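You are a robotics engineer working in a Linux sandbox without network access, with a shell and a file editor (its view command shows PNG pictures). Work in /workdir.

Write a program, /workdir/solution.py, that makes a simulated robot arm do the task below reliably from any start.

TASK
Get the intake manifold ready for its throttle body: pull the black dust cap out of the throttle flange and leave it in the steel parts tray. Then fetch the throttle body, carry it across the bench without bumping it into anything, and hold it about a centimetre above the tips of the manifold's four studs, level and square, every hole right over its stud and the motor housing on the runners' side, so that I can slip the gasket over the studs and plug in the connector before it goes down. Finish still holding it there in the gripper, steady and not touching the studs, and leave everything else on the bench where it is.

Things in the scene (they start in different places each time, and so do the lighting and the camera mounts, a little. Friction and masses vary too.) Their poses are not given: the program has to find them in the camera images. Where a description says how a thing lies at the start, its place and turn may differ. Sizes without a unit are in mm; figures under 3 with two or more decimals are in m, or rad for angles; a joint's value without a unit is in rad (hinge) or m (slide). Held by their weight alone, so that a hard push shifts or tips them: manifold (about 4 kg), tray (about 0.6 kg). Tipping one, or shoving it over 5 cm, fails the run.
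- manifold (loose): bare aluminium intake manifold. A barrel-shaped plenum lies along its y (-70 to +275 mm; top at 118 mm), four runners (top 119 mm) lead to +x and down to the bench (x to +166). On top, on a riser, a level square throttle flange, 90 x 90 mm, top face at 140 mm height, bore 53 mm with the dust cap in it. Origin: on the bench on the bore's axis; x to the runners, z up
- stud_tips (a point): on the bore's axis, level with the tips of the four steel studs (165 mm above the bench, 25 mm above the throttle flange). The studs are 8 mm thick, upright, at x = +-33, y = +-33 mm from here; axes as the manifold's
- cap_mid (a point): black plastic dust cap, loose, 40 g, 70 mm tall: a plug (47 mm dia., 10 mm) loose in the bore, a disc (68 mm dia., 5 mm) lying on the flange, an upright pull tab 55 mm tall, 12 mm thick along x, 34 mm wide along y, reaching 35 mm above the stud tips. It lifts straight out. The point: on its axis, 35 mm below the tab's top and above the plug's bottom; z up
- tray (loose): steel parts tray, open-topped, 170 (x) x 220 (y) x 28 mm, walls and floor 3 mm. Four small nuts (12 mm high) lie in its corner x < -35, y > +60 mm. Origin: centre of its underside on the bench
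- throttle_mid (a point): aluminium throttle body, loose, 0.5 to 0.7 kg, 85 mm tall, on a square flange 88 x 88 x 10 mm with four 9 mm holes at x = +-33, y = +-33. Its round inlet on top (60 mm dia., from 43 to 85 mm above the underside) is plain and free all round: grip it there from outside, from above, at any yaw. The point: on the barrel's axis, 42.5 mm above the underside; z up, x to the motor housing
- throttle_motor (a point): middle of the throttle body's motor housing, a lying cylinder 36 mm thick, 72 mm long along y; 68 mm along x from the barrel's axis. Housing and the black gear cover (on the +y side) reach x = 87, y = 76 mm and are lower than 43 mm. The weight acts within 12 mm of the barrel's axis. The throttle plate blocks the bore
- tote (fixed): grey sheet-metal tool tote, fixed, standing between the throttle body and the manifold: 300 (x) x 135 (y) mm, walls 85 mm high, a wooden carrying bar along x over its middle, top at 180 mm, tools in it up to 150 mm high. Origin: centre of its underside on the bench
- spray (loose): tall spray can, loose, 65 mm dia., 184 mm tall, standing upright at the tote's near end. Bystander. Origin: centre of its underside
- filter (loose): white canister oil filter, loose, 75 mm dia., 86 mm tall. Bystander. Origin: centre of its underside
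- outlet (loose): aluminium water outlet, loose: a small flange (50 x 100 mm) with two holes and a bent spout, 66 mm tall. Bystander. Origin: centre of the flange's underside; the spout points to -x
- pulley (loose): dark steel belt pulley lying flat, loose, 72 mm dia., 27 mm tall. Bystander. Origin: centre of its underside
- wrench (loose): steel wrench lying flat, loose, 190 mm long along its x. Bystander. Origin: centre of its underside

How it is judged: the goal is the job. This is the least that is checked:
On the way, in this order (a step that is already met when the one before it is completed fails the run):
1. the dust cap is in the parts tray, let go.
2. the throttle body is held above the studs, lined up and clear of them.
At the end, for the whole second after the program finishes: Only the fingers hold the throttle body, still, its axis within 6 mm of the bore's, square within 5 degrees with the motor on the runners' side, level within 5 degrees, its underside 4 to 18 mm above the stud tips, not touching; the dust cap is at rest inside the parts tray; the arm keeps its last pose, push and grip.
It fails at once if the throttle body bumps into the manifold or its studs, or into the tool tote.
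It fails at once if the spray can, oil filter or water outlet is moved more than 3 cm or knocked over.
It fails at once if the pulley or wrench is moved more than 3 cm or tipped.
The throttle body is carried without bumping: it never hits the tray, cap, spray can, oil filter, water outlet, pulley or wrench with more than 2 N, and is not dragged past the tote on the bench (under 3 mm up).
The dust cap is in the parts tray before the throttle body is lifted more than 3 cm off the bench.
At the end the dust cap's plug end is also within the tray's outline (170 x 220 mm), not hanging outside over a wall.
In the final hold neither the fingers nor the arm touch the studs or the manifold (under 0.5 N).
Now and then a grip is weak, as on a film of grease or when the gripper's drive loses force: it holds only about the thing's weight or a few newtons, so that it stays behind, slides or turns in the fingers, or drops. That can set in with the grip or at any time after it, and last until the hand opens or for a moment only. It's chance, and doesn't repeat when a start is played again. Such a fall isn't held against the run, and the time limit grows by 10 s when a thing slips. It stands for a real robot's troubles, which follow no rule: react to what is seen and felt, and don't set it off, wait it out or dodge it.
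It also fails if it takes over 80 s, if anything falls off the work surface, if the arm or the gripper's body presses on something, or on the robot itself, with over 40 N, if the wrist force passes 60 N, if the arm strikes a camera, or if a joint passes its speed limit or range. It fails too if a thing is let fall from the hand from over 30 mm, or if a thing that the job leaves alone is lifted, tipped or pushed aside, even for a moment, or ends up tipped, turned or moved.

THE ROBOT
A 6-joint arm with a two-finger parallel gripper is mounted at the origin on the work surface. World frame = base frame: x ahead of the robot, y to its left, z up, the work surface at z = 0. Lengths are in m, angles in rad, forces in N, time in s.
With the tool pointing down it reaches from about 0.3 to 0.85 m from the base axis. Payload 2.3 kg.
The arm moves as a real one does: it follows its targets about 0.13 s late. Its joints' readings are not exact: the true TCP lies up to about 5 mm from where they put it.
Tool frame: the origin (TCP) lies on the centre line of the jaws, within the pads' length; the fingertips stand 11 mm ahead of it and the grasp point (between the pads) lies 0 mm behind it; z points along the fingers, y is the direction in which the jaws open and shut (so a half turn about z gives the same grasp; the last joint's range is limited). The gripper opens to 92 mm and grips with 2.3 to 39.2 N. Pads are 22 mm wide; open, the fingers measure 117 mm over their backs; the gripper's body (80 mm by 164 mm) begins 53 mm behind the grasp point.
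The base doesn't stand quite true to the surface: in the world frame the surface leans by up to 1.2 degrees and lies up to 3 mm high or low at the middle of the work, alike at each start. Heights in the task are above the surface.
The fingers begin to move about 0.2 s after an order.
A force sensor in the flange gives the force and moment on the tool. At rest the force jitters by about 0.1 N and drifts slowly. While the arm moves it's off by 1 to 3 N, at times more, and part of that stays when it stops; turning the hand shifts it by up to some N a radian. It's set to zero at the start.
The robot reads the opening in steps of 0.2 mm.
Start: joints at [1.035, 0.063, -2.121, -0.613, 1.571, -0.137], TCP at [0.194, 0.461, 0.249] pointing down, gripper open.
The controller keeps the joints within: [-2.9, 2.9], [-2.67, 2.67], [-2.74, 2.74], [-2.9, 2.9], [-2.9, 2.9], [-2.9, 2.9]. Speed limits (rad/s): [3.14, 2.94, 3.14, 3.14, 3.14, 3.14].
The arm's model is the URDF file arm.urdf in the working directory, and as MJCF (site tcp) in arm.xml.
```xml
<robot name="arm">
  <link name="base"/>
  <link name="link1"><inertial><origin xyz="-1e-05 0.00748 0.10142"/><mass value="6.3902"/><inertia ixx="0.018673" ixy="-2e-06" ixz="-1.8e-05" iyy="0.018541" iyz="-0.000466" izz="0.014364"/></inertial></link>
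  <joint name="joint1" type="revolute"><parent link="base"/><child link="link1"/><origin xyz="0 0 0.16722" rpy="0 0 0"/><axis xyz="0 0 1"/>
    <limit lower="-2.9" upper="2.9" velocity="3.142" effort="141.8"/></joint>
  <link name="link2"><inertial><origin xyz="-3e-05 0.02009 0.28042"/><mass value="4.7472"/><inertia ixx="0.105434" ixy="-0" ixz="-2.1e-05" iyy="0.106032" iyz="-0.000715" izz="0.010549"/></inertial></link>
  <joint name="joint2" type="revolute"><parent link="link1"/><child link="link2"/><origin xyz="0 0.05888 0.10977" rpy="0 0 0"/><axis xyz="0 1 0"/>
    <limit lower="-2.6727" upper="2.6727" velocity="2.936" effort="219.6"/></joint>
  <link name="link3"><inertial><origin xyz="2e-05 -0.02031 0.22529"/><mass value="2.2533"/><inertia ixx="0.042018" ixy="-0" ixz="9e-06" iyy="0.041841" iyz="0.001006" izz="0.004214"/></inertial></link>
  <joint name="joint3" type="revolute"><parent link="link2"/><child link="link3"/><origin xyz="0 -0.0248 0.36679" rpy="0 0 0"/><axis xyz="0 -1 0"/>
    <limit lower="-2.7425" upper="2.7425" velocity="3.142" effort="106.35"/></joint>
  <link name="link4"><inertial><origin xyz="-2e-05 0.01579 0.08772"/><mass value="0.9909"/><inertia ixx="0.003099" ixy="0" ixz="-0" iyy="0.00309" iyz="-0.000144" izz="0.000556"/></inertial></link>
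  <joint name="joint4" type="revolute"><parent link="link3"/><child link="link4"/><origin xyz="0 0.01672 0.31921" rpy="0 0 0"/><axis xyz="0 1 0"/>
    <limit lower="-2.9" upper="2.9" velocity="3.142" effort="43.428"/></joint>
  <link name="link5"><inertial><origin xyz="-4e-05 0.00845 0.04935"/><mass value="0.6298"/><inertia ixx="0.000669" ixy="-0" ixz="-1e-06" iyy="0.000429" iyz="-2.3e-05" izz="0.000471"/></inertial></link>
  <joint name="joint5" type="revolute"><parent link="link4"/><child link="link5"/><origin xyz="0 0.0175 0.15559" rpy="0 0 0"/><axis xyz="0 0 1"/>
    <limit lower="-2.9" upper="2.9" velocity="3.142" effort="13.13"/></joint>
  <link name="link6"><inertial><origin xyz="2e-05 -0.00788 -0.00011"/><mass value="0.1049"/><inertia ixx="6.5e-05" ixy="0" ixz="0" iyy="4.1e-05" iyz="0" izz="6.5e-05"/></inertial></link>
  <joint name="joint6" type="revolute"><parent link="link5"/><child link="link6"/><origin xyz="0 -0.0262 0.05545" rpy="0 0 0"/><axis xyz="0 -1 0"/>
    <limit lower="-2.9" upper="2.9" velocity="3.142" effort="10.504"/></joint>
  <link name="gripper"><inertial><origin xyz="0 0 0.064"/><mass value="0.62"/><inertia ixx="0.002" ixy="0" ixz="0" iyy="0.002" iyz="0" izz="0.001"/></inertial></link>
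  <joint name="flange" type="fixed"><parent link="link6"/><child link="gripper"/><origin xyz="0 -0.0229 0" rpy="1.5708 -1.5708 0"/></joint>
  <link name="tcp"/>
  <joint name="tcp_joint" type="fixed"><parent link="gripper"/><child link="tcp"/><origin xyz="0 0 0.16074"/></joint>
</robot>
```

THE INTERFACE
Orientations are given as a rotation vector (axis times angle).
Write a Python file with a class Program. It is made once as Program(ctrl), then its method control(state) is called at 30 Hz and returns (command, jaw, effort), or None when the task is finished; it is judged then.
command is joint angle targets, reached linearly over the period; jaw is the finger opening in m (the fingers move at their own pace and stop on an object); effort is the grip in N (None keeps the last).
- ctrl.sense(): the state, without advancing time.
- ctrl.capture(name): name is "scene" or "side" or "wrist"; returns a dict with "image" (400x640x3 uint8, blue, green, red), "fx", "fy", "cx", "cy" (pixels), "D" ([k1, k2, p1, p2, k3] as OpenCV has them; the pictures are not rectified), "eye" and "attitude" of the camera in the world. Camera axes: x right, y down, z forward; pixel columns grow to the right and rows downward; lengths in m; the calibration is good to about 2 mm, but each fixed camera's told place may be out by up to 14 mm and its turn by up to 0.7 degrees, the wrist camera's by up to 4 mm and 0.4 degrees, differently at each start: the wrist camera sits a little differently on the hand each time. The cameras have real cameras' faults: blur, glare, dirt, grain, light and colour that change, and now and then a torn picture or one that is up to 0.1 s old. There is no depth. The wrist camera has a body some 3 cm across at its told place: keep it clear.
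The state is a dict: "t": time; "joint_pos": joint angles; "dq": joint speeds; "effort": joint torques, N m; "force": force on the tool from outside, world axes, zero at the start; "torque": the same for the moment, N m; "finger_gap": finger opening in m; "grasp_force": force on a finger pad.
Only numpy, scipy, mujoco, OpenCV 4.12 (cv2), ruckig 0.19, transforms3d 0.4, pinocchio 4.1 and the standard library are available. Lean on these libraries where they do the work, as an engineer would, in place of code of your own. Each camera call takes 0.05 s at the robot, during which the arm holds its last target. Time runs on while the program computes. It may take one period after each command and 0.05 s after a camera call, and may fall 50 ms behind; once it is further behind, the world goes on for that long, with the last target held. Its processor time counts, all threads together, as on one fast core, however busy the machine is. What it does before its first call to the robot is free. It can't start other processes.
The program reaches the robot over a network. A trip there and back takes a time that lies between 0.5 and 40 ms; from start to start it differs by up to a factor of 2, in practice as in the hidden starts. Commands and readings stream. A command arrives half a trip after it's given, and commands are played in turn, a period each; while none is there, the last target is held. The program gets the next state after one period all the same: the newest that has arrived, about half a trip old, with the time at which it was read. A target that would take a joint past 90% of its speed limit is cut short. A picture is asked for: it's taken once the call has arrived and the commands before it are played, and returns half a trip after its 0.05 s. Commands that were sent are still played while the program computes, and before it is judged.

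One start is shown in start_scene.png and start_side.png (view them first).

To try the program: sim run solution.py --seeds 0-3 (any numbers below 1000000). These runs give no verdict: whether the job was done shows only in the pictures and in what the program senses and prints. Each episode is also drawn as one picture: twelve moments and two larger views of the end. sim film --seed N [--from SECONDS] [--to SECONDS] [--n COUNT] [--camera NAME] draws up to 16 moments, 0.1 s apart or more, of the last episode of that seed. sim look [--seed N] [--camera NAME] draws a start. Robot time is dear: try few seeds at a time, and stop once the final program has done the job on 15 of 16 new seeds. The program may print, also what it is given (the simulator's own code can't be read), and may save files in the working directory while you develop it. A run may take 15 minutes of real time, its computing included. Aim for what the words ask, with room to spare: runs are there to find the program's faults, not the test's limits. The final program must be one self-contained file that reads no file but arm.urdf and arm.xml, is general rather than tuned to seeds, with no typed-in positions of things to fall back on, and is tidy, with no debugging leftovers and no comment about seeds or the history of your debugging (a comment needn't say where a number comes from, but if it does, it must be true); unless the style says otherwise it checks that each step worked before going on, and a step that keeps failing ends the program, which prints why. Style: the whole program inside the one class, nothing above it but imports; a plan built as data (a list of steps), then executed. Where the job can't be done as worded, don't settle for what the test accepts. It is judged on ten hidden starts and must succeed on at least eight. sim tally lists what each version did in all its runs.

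```bash
cd /workdir; ls -la; cat arm.xml; sim --help; nproc
```

View /workdir/start_scene.png

View /workdir/start_side.png

```text
total 724
drwxr-xr-x  3 agent agent   4096 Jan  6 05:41 .
drwxr-xr-x 23 root  root    4096 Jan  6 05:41 ..
-rw-r--r--  1 agent agent   3055 Jan  1  1970 arm.urdf
-rw-r--r--  1 agent agent   2093 Jan  1  1970 arm.xml
drwxr-xr-x  2 agent agent   4096 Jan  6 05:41 pics
-rw-r--r--  1 agent agent 373727 Jan  1  1970 start_scene.png
-rw-r--r--  1 agent agent 343360 Jan  1  1970 start_side.png
<mujoco model="arm">
  <compiler angle="radian" eulerseq="XYZ"/>
  <worldbody>
    <body name="link1" pos="0 0 0.16722" euler="0 0 0">
      <joint name="joint1" axis="0 0 1" range="-2.9 2.9" armature="4.05"/>
      <inertial pos="-1e-05 0.00748 0.10142" mass="6.3902" fullinertia="0.018673 0.018541 0.014364 -2e-06 -1.8e-05 -0.000466"/>
      <body name="link2" pos="0 0.05888 0.10977" euler="0 0 0">
        <joint name="joint2" axis="0 1 0" range="-2.6727 2.6727" armature="10.9"/>
        <inertial pos="-3e-05 0.02009 0.28042" mass="4.7472" fullinertia="0.105434 0.106032 0.010549 -0 -2.1e-05 -0.000715"/>
        <body name="link3" pos="0 -0.0248 0.36679" euler="0 0 0">
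          <joint name="joint3" axis="0 -1 0" range="-2.7425 2.7425" armature="3.7"/>
          <inertial pos="2e-05 -0.02031 0.22529" mass="2.2533" fullinertia="0.042018 0.041841 0.004214 -0 9e-06 0.001006"/>
          <body name="link4" pos="0 0.01672 0.31921" euler="0 0 0">
            <joint name="joint4" axis="0 1 0" range="-2.9 2.9" armature="0.342"/>
            <inertial pos="-2e-05 0.01579 0.08772" mass="0.9909" fullinertia="0.003099 0.00309 0.000556 0 -0 -0.000144"/>
            <body name="link5" pos="0 0.0175 0.15559" euler="0 0 0">
              <joint name="joint5" axis="0 0 1" range="-2.9 2.9" armature="0.0969"/>
              <inertial pos="-4e-05 0.00845 0.04935" mass="0.6298" fullinertia="0.000669 0.000429 0.000471 -0 -1e-06 -2.3e-05"/>
              <body name="link6" pos="0 -0.0262 0.05545" euler="0 0 0">
                <joint name="joint6" axis="0 -1 0" range="-2.9 2.9" armature="0.0609"/>
                <inertial pos="2e-05 -0.00788 -0.00011" mass="0.1049" fullinertia="6.5e-05 4.1e-05 6.5e-05 0 0 0"/>
                <body name="gripper" pos="0 -0.0229 0" euler="1.5708 -1.5708 0">
                  <inertial pos="0 0 0.064" mass="0.62" diaginertia="0.002 0.002 0.001"/>
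                  <site name="tcp" pos="0 0 0.16074"/>
                </body>
              </body>
            </body>
          </body>
        </body>
      </body>
    </body>
  </worldbody>
</mujoco>usage: sim [-h] {run,look,film,tally} ...

positional arguments:
  {run,look,film,tally}

options:
  -h, --help            show this help message and exit
4
```

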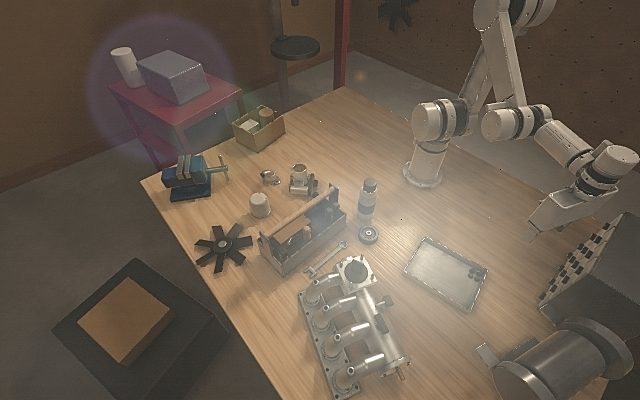

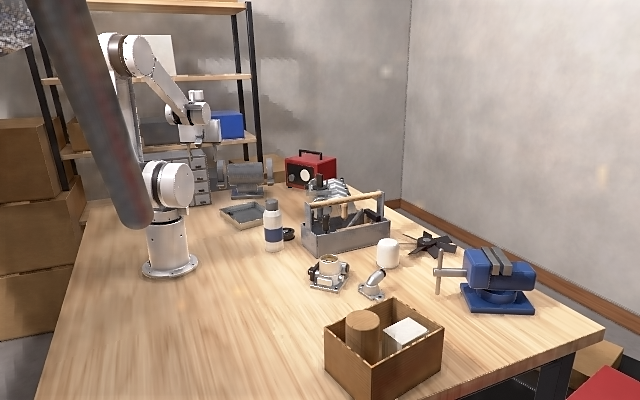

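```bash
cd /workdir; for c in run look film tally; do sim $c --help; done; ls pics; for s in 1 2 3; do sim look --seed $s; done; sim look --seed 1 --camera wrist; python -c "import cv2,mujoco;print(cv2.__version__,mujoco.__version__)"; pip list 2>/dev/null
```

```text
usage: sim run [-h] [--seeds SEEDS] [--film] program

positional arguments:
  program

options:
  -h, --help     show this help message and exit
  --seeds SEEDS
  --film
usage: sim look [-h] [--seed SEED] [--camera CAMERA]

options:
  -h, --help       show this help message and exit
  --seed SEED
  --camera CAMERA
usage: sim film [-h] [--seed SEED] [--from START] [--to STOP] [--n N]
                [--camera CAMERA]

options:
  -h, --help       show this help message and exit
  --seed SEED
  --from START
  --to STOP
  --n N
  --camera CAMERA
usage: sim tally [-h] [program]

positional arguments:
  program

options:
  -h, --help  show this help message and exit
picture: /workdir/pics/look_1.png
picture: /workdir/pics/look_2.png
picture: /workdir/pics/look_3.png
picture: /workdir/pics/look_4.png
4.12.0 3.10.0
```

View /workdir/pics/look_1.png

View /workdir/pics/look_2.png

View /workdir/pics/look_3.png

View /workdir/pics/look_4.png

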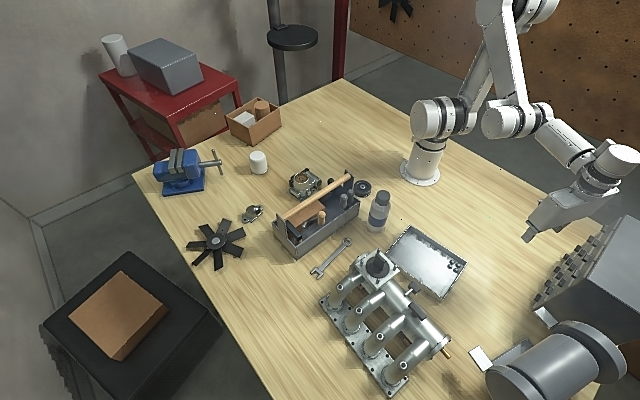

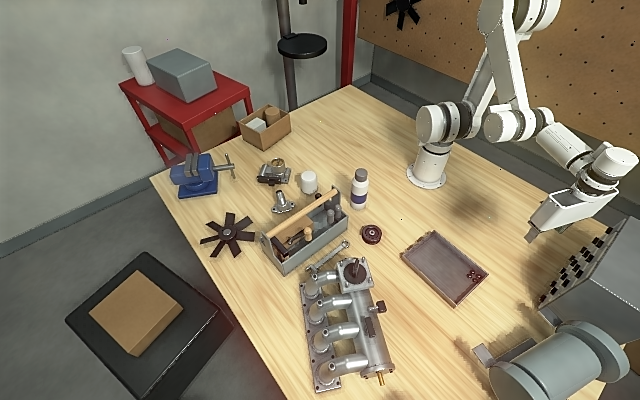

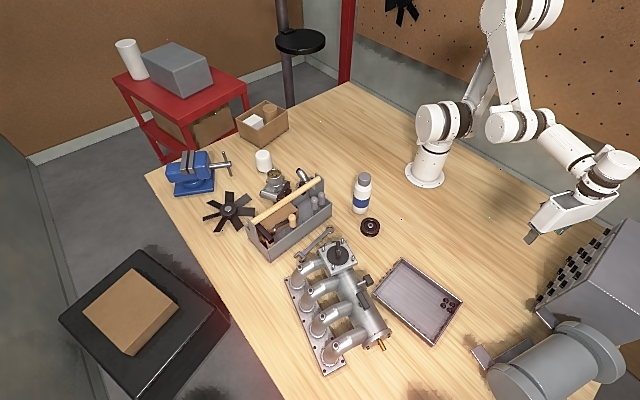

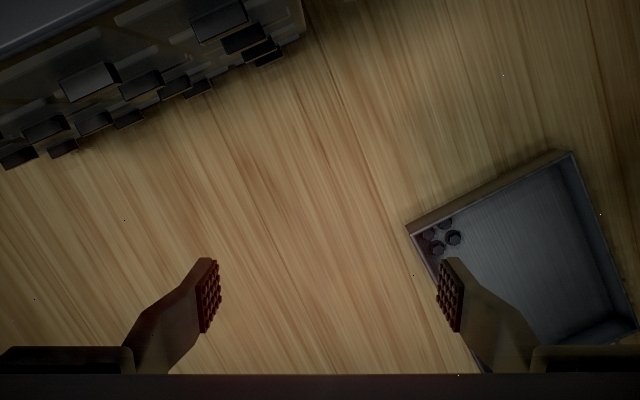

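```bash
cd /workdir; mkdir -p dev data; cat > dev/probe.py <<'E'
import numpy as np, pickle, time, os
class Program:
    def __init__(s,ctrl):
        s.c=ctrl
    def control(s,st):
        d={n:s.c.capture(n) for n in ('scene','side','wrist')}
        d['st']=st
        pickle.dump(d,open('/workdir/data/probe_%d.pkl'%int(time.time()*1000),'wb'))
        print(st)
        for n in ('scene','side','wrist'): print(n,{k:v for k,v in d[n].items() if k!='image'})
        return None
E
sim run dev/probe.py --seeds 0-1; ls data pics
```

```text
seed 0: ran (1.47 s)
  peaks (forces smoothed over 0.04 s; joint_speed as a share of its limit): {'wrist_N': 0.03, 'joint_speed': 0.0}
  printed:
    {'t': 0.0, 'joint_pos': array([ 1.03498407,  0.06389934, -2.12075733, -0.61255203,  1.57080153,
           -0.13705259]), 'dq': array([ 0.0010613 , -0.00063809, -0.0024812 , -0.00120207, -0.00204929,
           -0.00029175]), 'effort': array([ -0.0579993 , -15.17114204,  15.92689775,  -3.7792463 ,
            -0.01659792,   0.02714734]), 'force': array([0., 0., 0.]), 'torque': array([-5.98847270e-05, -8.42597240e-04,  5.09695833e-04]), 'grasp_force': 0.0, 'finger_gap': 0.09185700000000001}
    scene {'fx': 290.55555555555554, 'fy': 290.55555555555554, 'cx': 319.77777777777777, 'cy': 199.77777777777777, 'D': array([0., 0., 0., 0., 0.]), 'eye': array([0.91771398, 0.41230324, 0.93535451]), 'attitude': array([-0.91362625, -2.5971446 ,  0.918505  ])}
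    side {'fx': 405.6, 'fy': 405.6, 'cx': 321.8, 'cy': 213.4, 'D': array([0.028, 0.   , 0.   , 0.   , 0.   ]), 'eye': array([ 0.01295165, -1.28425503,  0.63049118]), 'attitude': array([-1.92674038,  0.39153179, -0.26009944])}
    wrist {'fx': 393.79, 'fy': 393.35, 'cx': 323.54, 'cy': 202.65, 'D': array([-5.146e-02,  5.475e-02, -4.000e-05,  1.700e-04, -1.769e-02]), 'eye': array([0.22109863, 0.53508118, 0.39111572]), 'attitude': array([ 2.80136896, -0.56461146, -0.08292184])}
seed 1: ran (1.47 s)
  peaks (forces smoothed over 0.04 s; joint_speed as a share of its limit): {'wrist_N': 0.03, 'joint_speed': 0.0}
  printed:
    {'t': 0.0, 'joint_pos': array([ 1.0350085 ,  0.06392173, -2.1207914 , -0.61257635,  1.57080843,
           -0.13698797]), 'dq': array([-0.0004651 ,  0.00043792, -0.00215564, -0.00037527,  0.0021982 ,
            0.00163422]), 'effort': array([ -0.04328444, -15.26012273,  15.96048218,  -3.76916914,
             0.05838575,   0.06319473]), 'force': array([0., 0., 0.]), 'torque': array([0.00976618, 0.00651041, 0.00368   ]), 'grasp_force': 0.0, 'finger_gap': 0.09185700000000001}
    scene {'fx': 290.55555555555554, 'fy': 290.55555555555554, 'cx': 319.77777777777777, 'cy': 199.77777777777777, 'D': array([0., 0., 0., 0., 0.]), 'eye': array([0.92359831, 0.39292453, 0.88939556]), 'attitude': array([-0.95384464, -2.58034072,  0.91656152])}
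    side {'fx': 405.6, 'fy': 405.6, 'cx': 321.8, 'cy': 213.4, 'D': array([0.028, 0.   , 0.   , 0.   , 0.   ]), 'eye': array([ 0.0128649 , -1.27065713,  0.64578326]), 'attitude': array([-1.93294577,  0.42950448, -0.23941864])}
    wrist {'fx': 393.79, 'fy': 393.35, 'cx': 323.54, 'cy': 202.65, 'D': array([-5.146e-02,  5.475e-02, -4.000e-05,  1.700e-04, -1.769e-02]), 'eye': array([0.22110403, 0.53507814, 0.39111389]), 'attitude': array([ 2.80136888, -0.56461153, -0.08292181])}
2 run
data:
probe_1799214128851.pkl
probe_1799214130453.pkl

pics:
look_1.png
look_2.png
look_3.png
look_4.png
```

```bash
cd /workdir; cat > dev/a1.py <<'E'
import numpy as np, pickle, glob, mujoco, cv2
from scipy.spatial.transform import Rotation as Rot
np.set_printoptions(precision=4,suppress=True)
m=mujoco.MjModel.from_xml_path('arm.xml'); d=mujoco.MjData(m)
for i,f in enumerate(sorted(glob.glob('data/probe*'))):
    D=pickle.load(open(f,'rb'))
    d.qpos[:]=D['st']['joint_pos']; mujoco.mj_kinematics(m,d)
    p=d.site_xpos[0]; R=d.site_xmat[0].reshape(3,3)
    w=D['wrist']; Rc=Rot.from_rotvec(w['attitude']).as_matrix()
    print(p,R,R.T@(w['eye']-p),R.T@Rc,sep='\n')
    # ortho
    c=D['scene']; Rc=Rot.from_rotvec(c['attitude']).as_matrix()
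    xs,ys=np.meshgrid(np.arange(1000,-100,-1.5),np.arange(800,-700,-1.5),indexing='ij')
    P=(np.stack([xs,ys,0*xs],-1)/1000-c['eye'])@Rc
    im=cv2.remap(c['image'],(P[...,0]/P[...,2]*c['fx']+c['cx']).astype('f4'),(P[...,1]/P[...,2]*c['fy']+c['cy']).astype('f4'),cv2.INTER_CUBIC)
    for x in range(0,1000,100):
        cv2.line(im,(0,int((1000-x)/1.5)),(2000,int((1000-x)/1.5)),(0,255,0),1);cv2.putText(im,str(x),(0,int((1000-x)/1.5)),0,.4,(0,255,255))
    for y in range(-600,800,100):
        cv2.line(im,(int((800-y)/1.5),0),(int((800-y)/1.5),2000),(0,255,0),1);cv2.putText(im,str(y),(int((800-y)/1.5),12),0,.4,(0,255,255))
    cv2.imwrite(f'data/o{i}.png',im)
E
python dev/a1.py
```

View /workdir/data/o0.png

View /workdir/data/o1.png

```text
[0.194  0.4606 0.249 ]
[[ 0.3883  0.9215 -0.0007]
 [ 0.9215 -0.3883 -0.0011]
 [-0.0013 -0.0002 -1.    ]]
[ 0.079  -0.004  -0.1422]
[[ 0.0009 -0.959  -0.2833]
 [ 1.      0.001  -0.0001]
 [ 0.0004 -0.2833  0.959 ]]
[0.194  0.4606 0.249 ]
[[ 0.3883  0.9215 -0.0007]
 [ 0.9215 -0.3883 -0.0011]
 [-0.0013 -0.0002 -1.    ]]
[ 0.079  -0.004  -0.1422]
[[ 0.0009 -0.959  -0.2833]
 [ 1.      0.001  -0.0002]
 [ 0.0004 -0.2833  0.959 ]]
```

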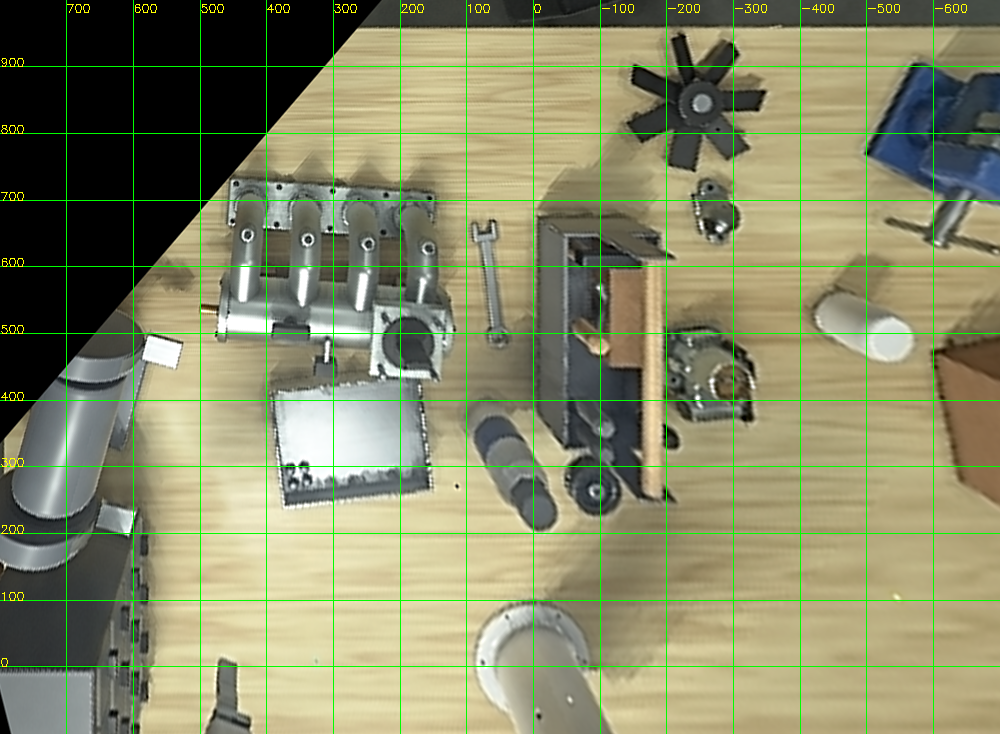

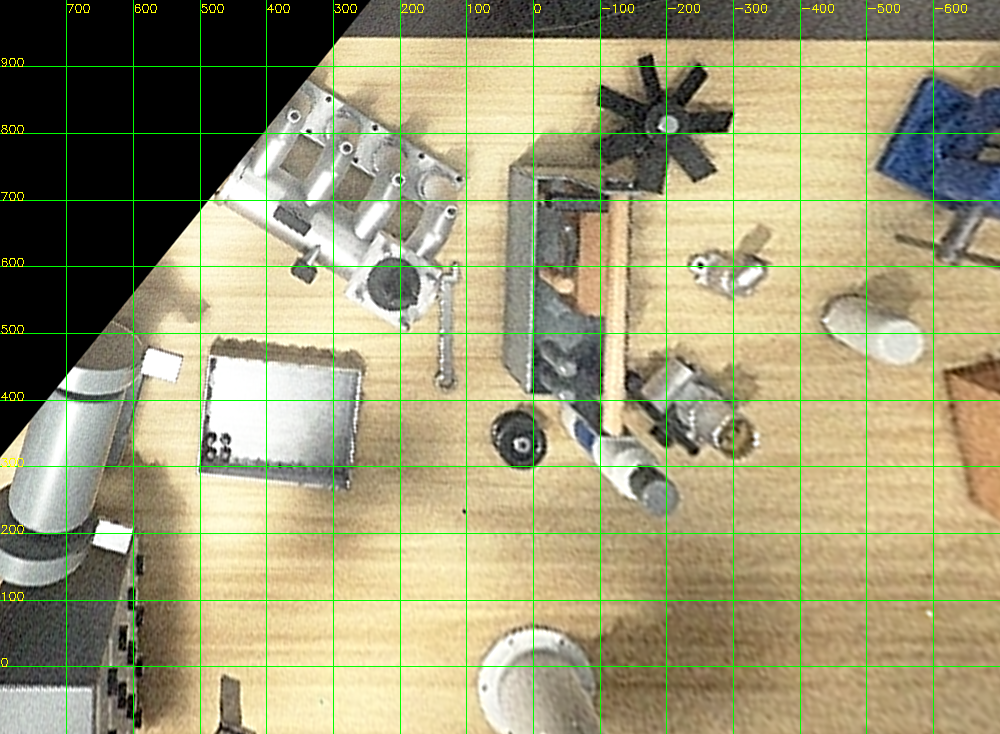

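```bash
cd /workdir; cat > dev/base.py <<'E'
import numpy as np, pickle, time, mujoco
from scipy.spatial.transform import Rotation as Rot
class Program:
    def __init__(s,ctrl):
        s.c=ctrl; s.m=mujoco.MjModel.from_xml_path('arm.xml'); s.d=mujoco.MjData(s.m)
        s.g=s.run(); s.log=[]; s.jaw=.092; s.eff=20
    def fk(s,q):
        s.d.qpos[:]=q; mujoco.mj_kinematics(s.m,s.d); mujoco.mj_comPos(s.m,s.d)
        return s.d.site_xpos[0].copy(), s.d.site_xmat[0].reshape(3,3).copy()
    def ik(s,p,R,q):
        q=q.copy(); J=np.zeros((6,6))
        for i in range(100):
            a,B=s.fk(q); e=np.r_[p-a,Rot.from_matrix(R@B.T).as_rotvec()]
            if abs(e).max()<1e-6: break
            mujoco.mj_jacSite(s.m,s.d,J[:3],J[3:],0)
            dq=np.linalg.solve(J.T@J+1e-5*np.eye(6),J.T@e); q+=dq*min(1,.2/abs(dq).max())
        else: print('ik fail',p)
        return q
    def down(s,yaw): return Rot.from_euler('ZX',[yaw,np.pi]).as_matrix()
    def go(s,p,yaw,tilt=0):
        q1=s.ik(np.array(p),s.down(yaw)@Rot.from_euler('y',tilt).as_matrix(),s.q); q0=s.q
        n=int(30*max(.6,abs(q1-q0).max()*1.3))
        for i in range(1,n+1):
            u=i/n; s.q=q0+(q1-q0)*u**3*(10-15*u+6*u*u); yield
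        for i in range(12): yield
    def snap(s,n='wrist'):
        c=s.c.capture(n); c['name']=n; c['st']=s.c.sense(); c['qc']=s.q.copy(); s.log.append(c)
    def control(s,st):
        s.st=st
        if not hasattr(s,'q'): s.q=st['joint_pos'].copy()
        try: next(s.g)
        except StopIteration:
            pickle.dump(s.log,open('/workdir/data/%s_%.0f.pkl'%(s.tag,1e5*s.log[0]['eye'][0]),'wb')); return None
        return s.q,s.jaw,s.eff
E
cat dev/base.py > dev/survey.py; cat >> dev/survey.py <<'E'
    tag='sv'
    def run(s):
        s.snap('scene'); s.snap('side'); s.snap()
        for az in (40,15,-10,-35):
            a=np.radians(az)
            yield from s.go([.52*np.cos(a),.52*np.sin(a),.40],a,.15)
            s.snap()
        s.snap('scene')
E
sim run dev/survey.py --seeds 0-3; ls data
cat > dev/mont.py <<'E'
import sys,pickle,cv2,numpy as np
L=pickle.load(open(sys.argv[1],'rb'))
ims=[L[int(i)]['image'] for i in sys.argv[2:]]
if len(ims)%2: ims.append(0*ims[0])
cv2.imwrite('data/m.png',np.vstack([np.hstack(ims[i:i+2]) for i in range(0,len(ims),2)]))
E
```

```text
seed 0: ran (5.77 s)
  peaks (forces smoothed over 0.04 s; joint_speed as a share of its limit): {'wrist_N': 2.91, 'joint_speed': 0.45}
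seed 1: ran (5.79 s)
  peaks (forces smoothed over 0.04 s; joint_speed as a share of its limit): {'wrist_N': 2.92, 'joint_speed': 0.45}
seed 2: ran (5.77 s)
  peaks (forces smoothed over 0.04 s; joint_speed as a share of its limit): {'wrist_N': 2.92, 'joint_speed': 0.45}
seed 3: ran (5.79 s)
  peaks (forces smoothed over 0.04 s; joint_speed as a share of its limit): {'wrist_N': 2.92, 'joint_speed': 0.45}
seed 0 drawn, picture: /workdir/pics/film_6_0.png
seed 1 drawn, picture: /workdir/pics/film_6_1.png
seed 2 drawn, picture: /workdir/pics/film_6_2.png
seed 3 drawn, picture: /workdir/pics/film_6_3.png
4 run
o0.png
o1.png
probe_1799214128851.pkl
probe_1799214130453.pkl
sv_91771.pkl
sv_92360.pkl
sv_93428.pkl
sv_93612.pkl
```

```bash
cd /workdir; i=0; for f in data/sv*; do python dev/mont.py $f 3 4 5 6; cp data/m.png data/m$i.png; i=$((i+1)); done
```

View /workdir/data/m0.png

View /workdir/data/m1.png

View /workdir/data/m2.png

View /workdir/data/m3.png

View /workdir/pics/film_6_0.png

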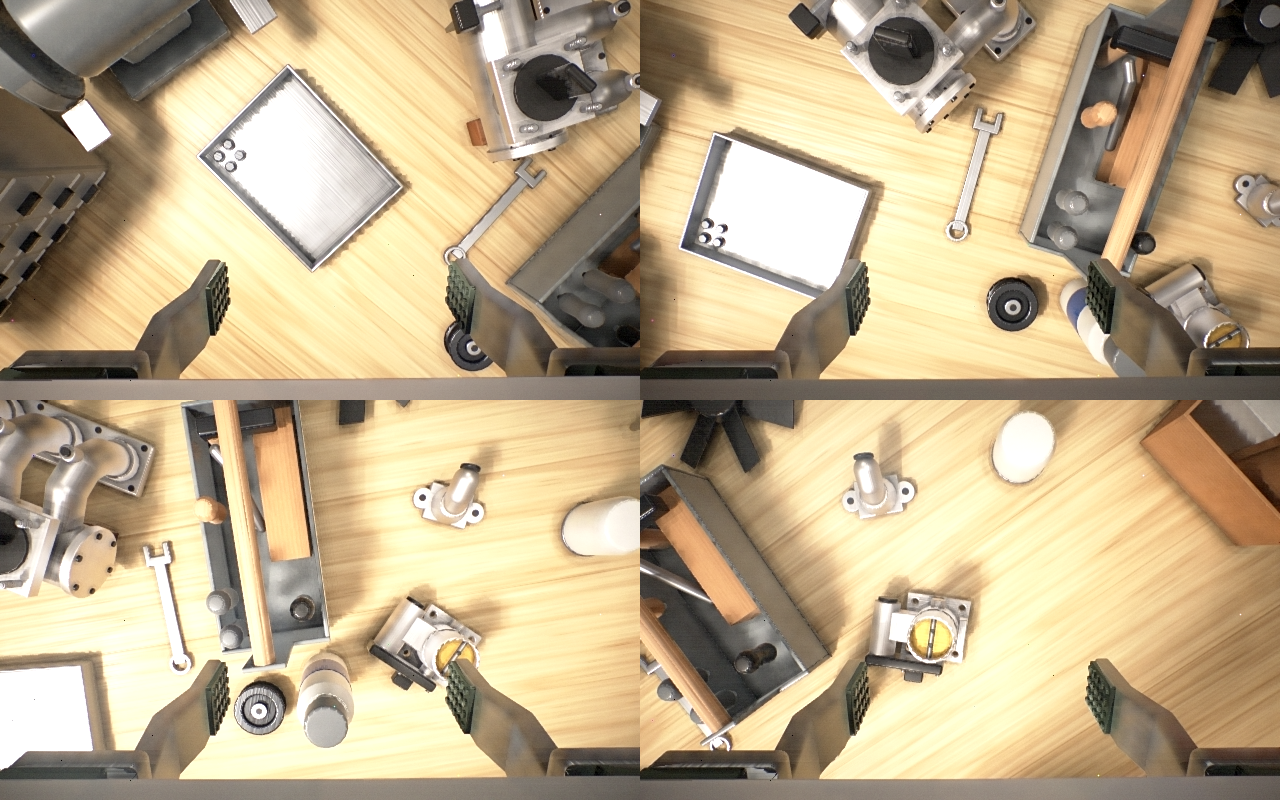

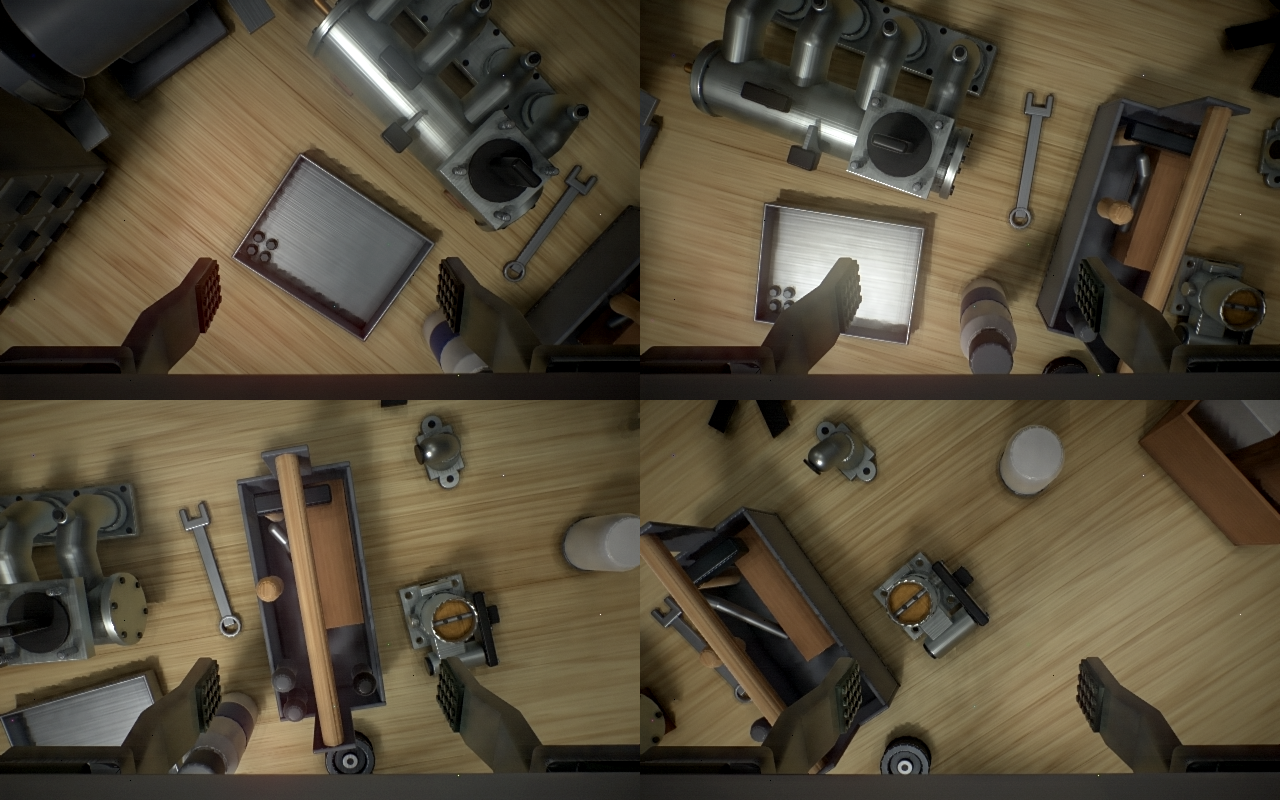

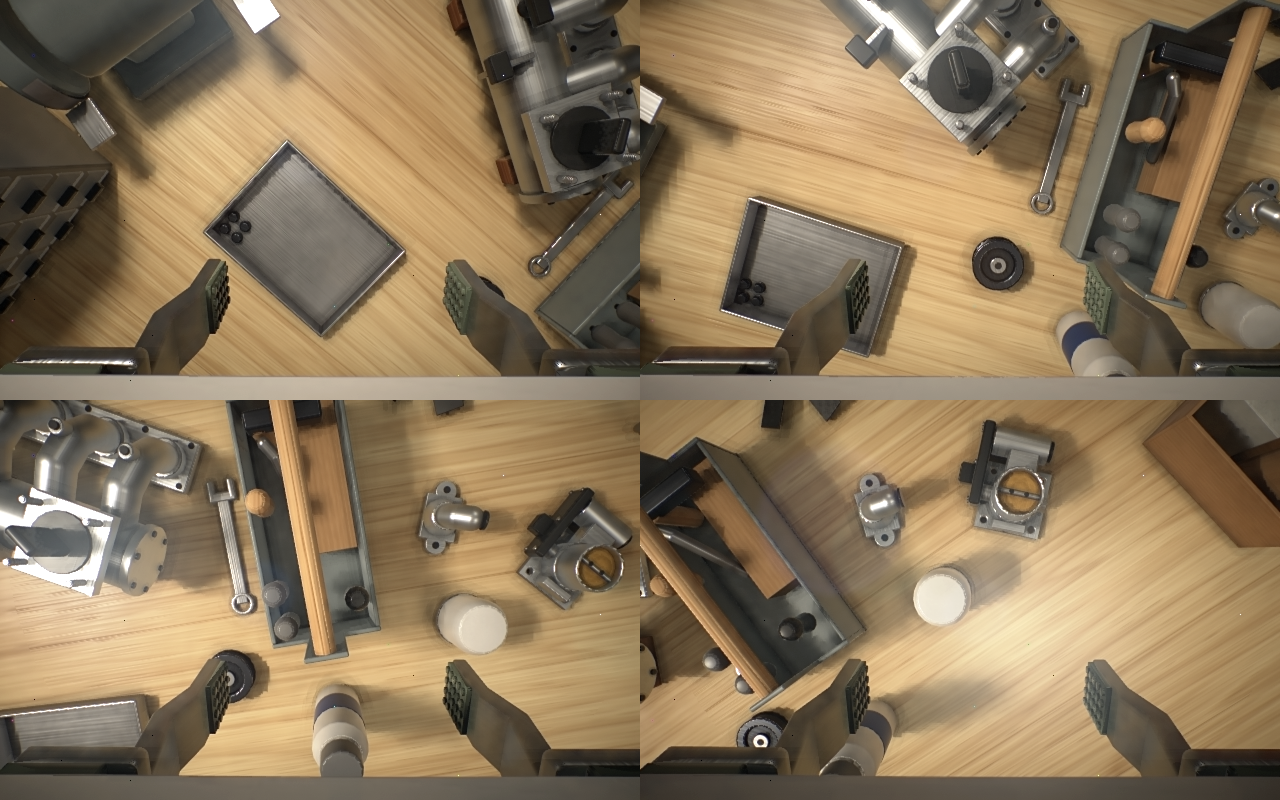

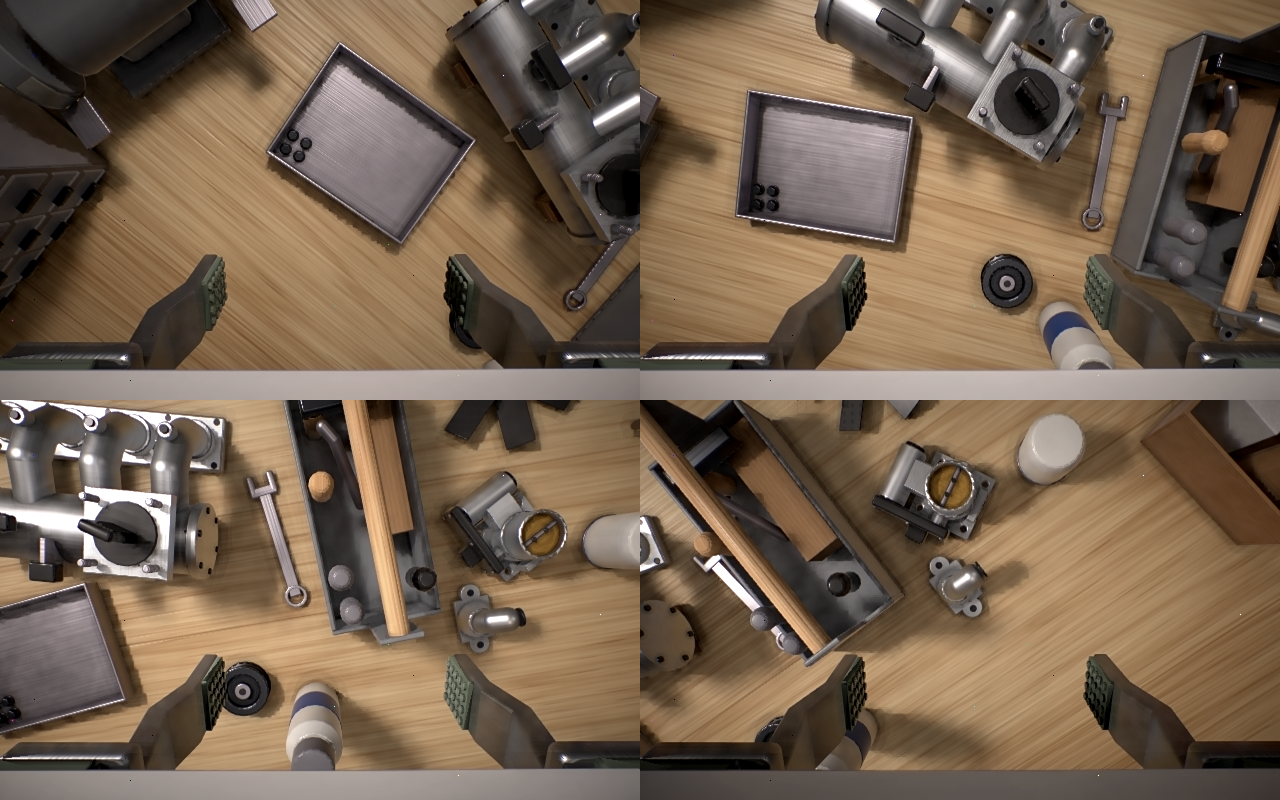

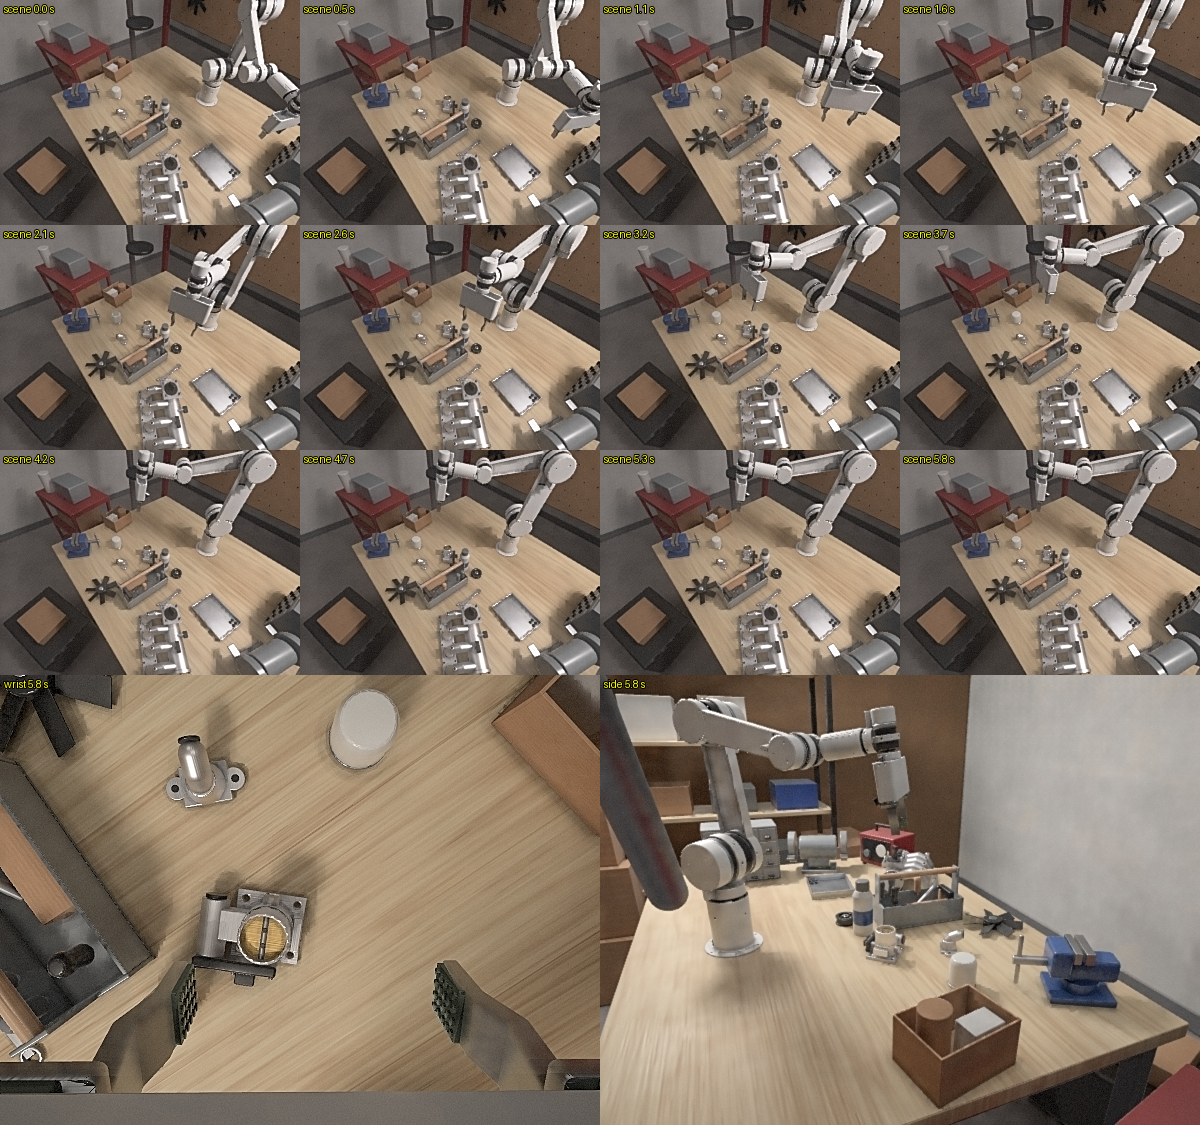

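```bash
cd /workdir; cat > dev/v.py <<'E'
import numpy as np, pickle, glob, cv2, time
from scipy.spatial.transform import Rotation as Rot
np.set_printoptions(precision=4,suppress=True,linewidth=160)
def proj(c,P):
    R=Rot.from_rotvec(c['attitude']).as_matrix()
    Q=(P-c['eye'])@R; x=Q[...,0]/Q[...,2]; y=Q[...,1]/Q[...,2]; r=x*x+y*y; k=c['D']
    f=1+r*(k[0]+r*(k[1]+r*k[4]))
    return np.stack([x*f*c['fx']+c['cx'],y*f*c['fy']+c['cy']],-1)
def ortho(c,ctr,z,half,res,yaw=0):
    g=np.arange(half,-half,-res); X,Y=np.meshgrid(g,g,indexing='ij')
    P=np.stack([ctr[0]+X*np.cos(yaw)-Y*np.sin(yaw),ctr[1]+X*np.sin(yaw)+Y*np.cos(yaw),0*X+z],-1)
    uv=proj(c,P).astype('f4')
    return cv2.remap(c['image'],uv[...,0],uv[...,1],cv2.INTER_CUBIC)
def back(c,u,v,z):
    n=cv2.undistortPoints(np.array([[[u,v]]],float),np.array([[c['fx'],0,c['cx']],[0,c['fy'],c['cy']],[0,0,1]]),c['D'])[0,0]
    d=Rot.from_rotvec(c['attitude']).apply([*n,1]); return c['eye']+d*(z-c['eye'][2])/d[2]
E
python - <<'E'
import sys; sys.path.insert(0,'dev')
from v import *
F=sorted(glob.glob('data/sv*'))
for f,cap,tb in zip(F,[(261,50),(261,148),(319,80),(387,100)],[(295,235),(269,202),(378,91),(312,87)]):
    L=pickle.load(open(f,'rb'))
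    print(f,back(L[4],*cap,.145),back(L[6],*tb,.085))
E
```

```text
data/sv_91771.pkl [0.6335 0.2403 0.145 ] [ 0.4098 -0.2385  0.085 ]
data/sv_92360.pkl [0.5392 0.2165 0.145 ] [ 0.4606 -0.2363  0.085 ]
data/sv_93428.pkl [0.6203 0.1768 0.145 ] [ 0.4939 -0.416   0.085 ]
data/sv_93612.pkl [0.6193 0.1053 0.145 ] [ 0.5412 -0.3558  0.085 ]
```

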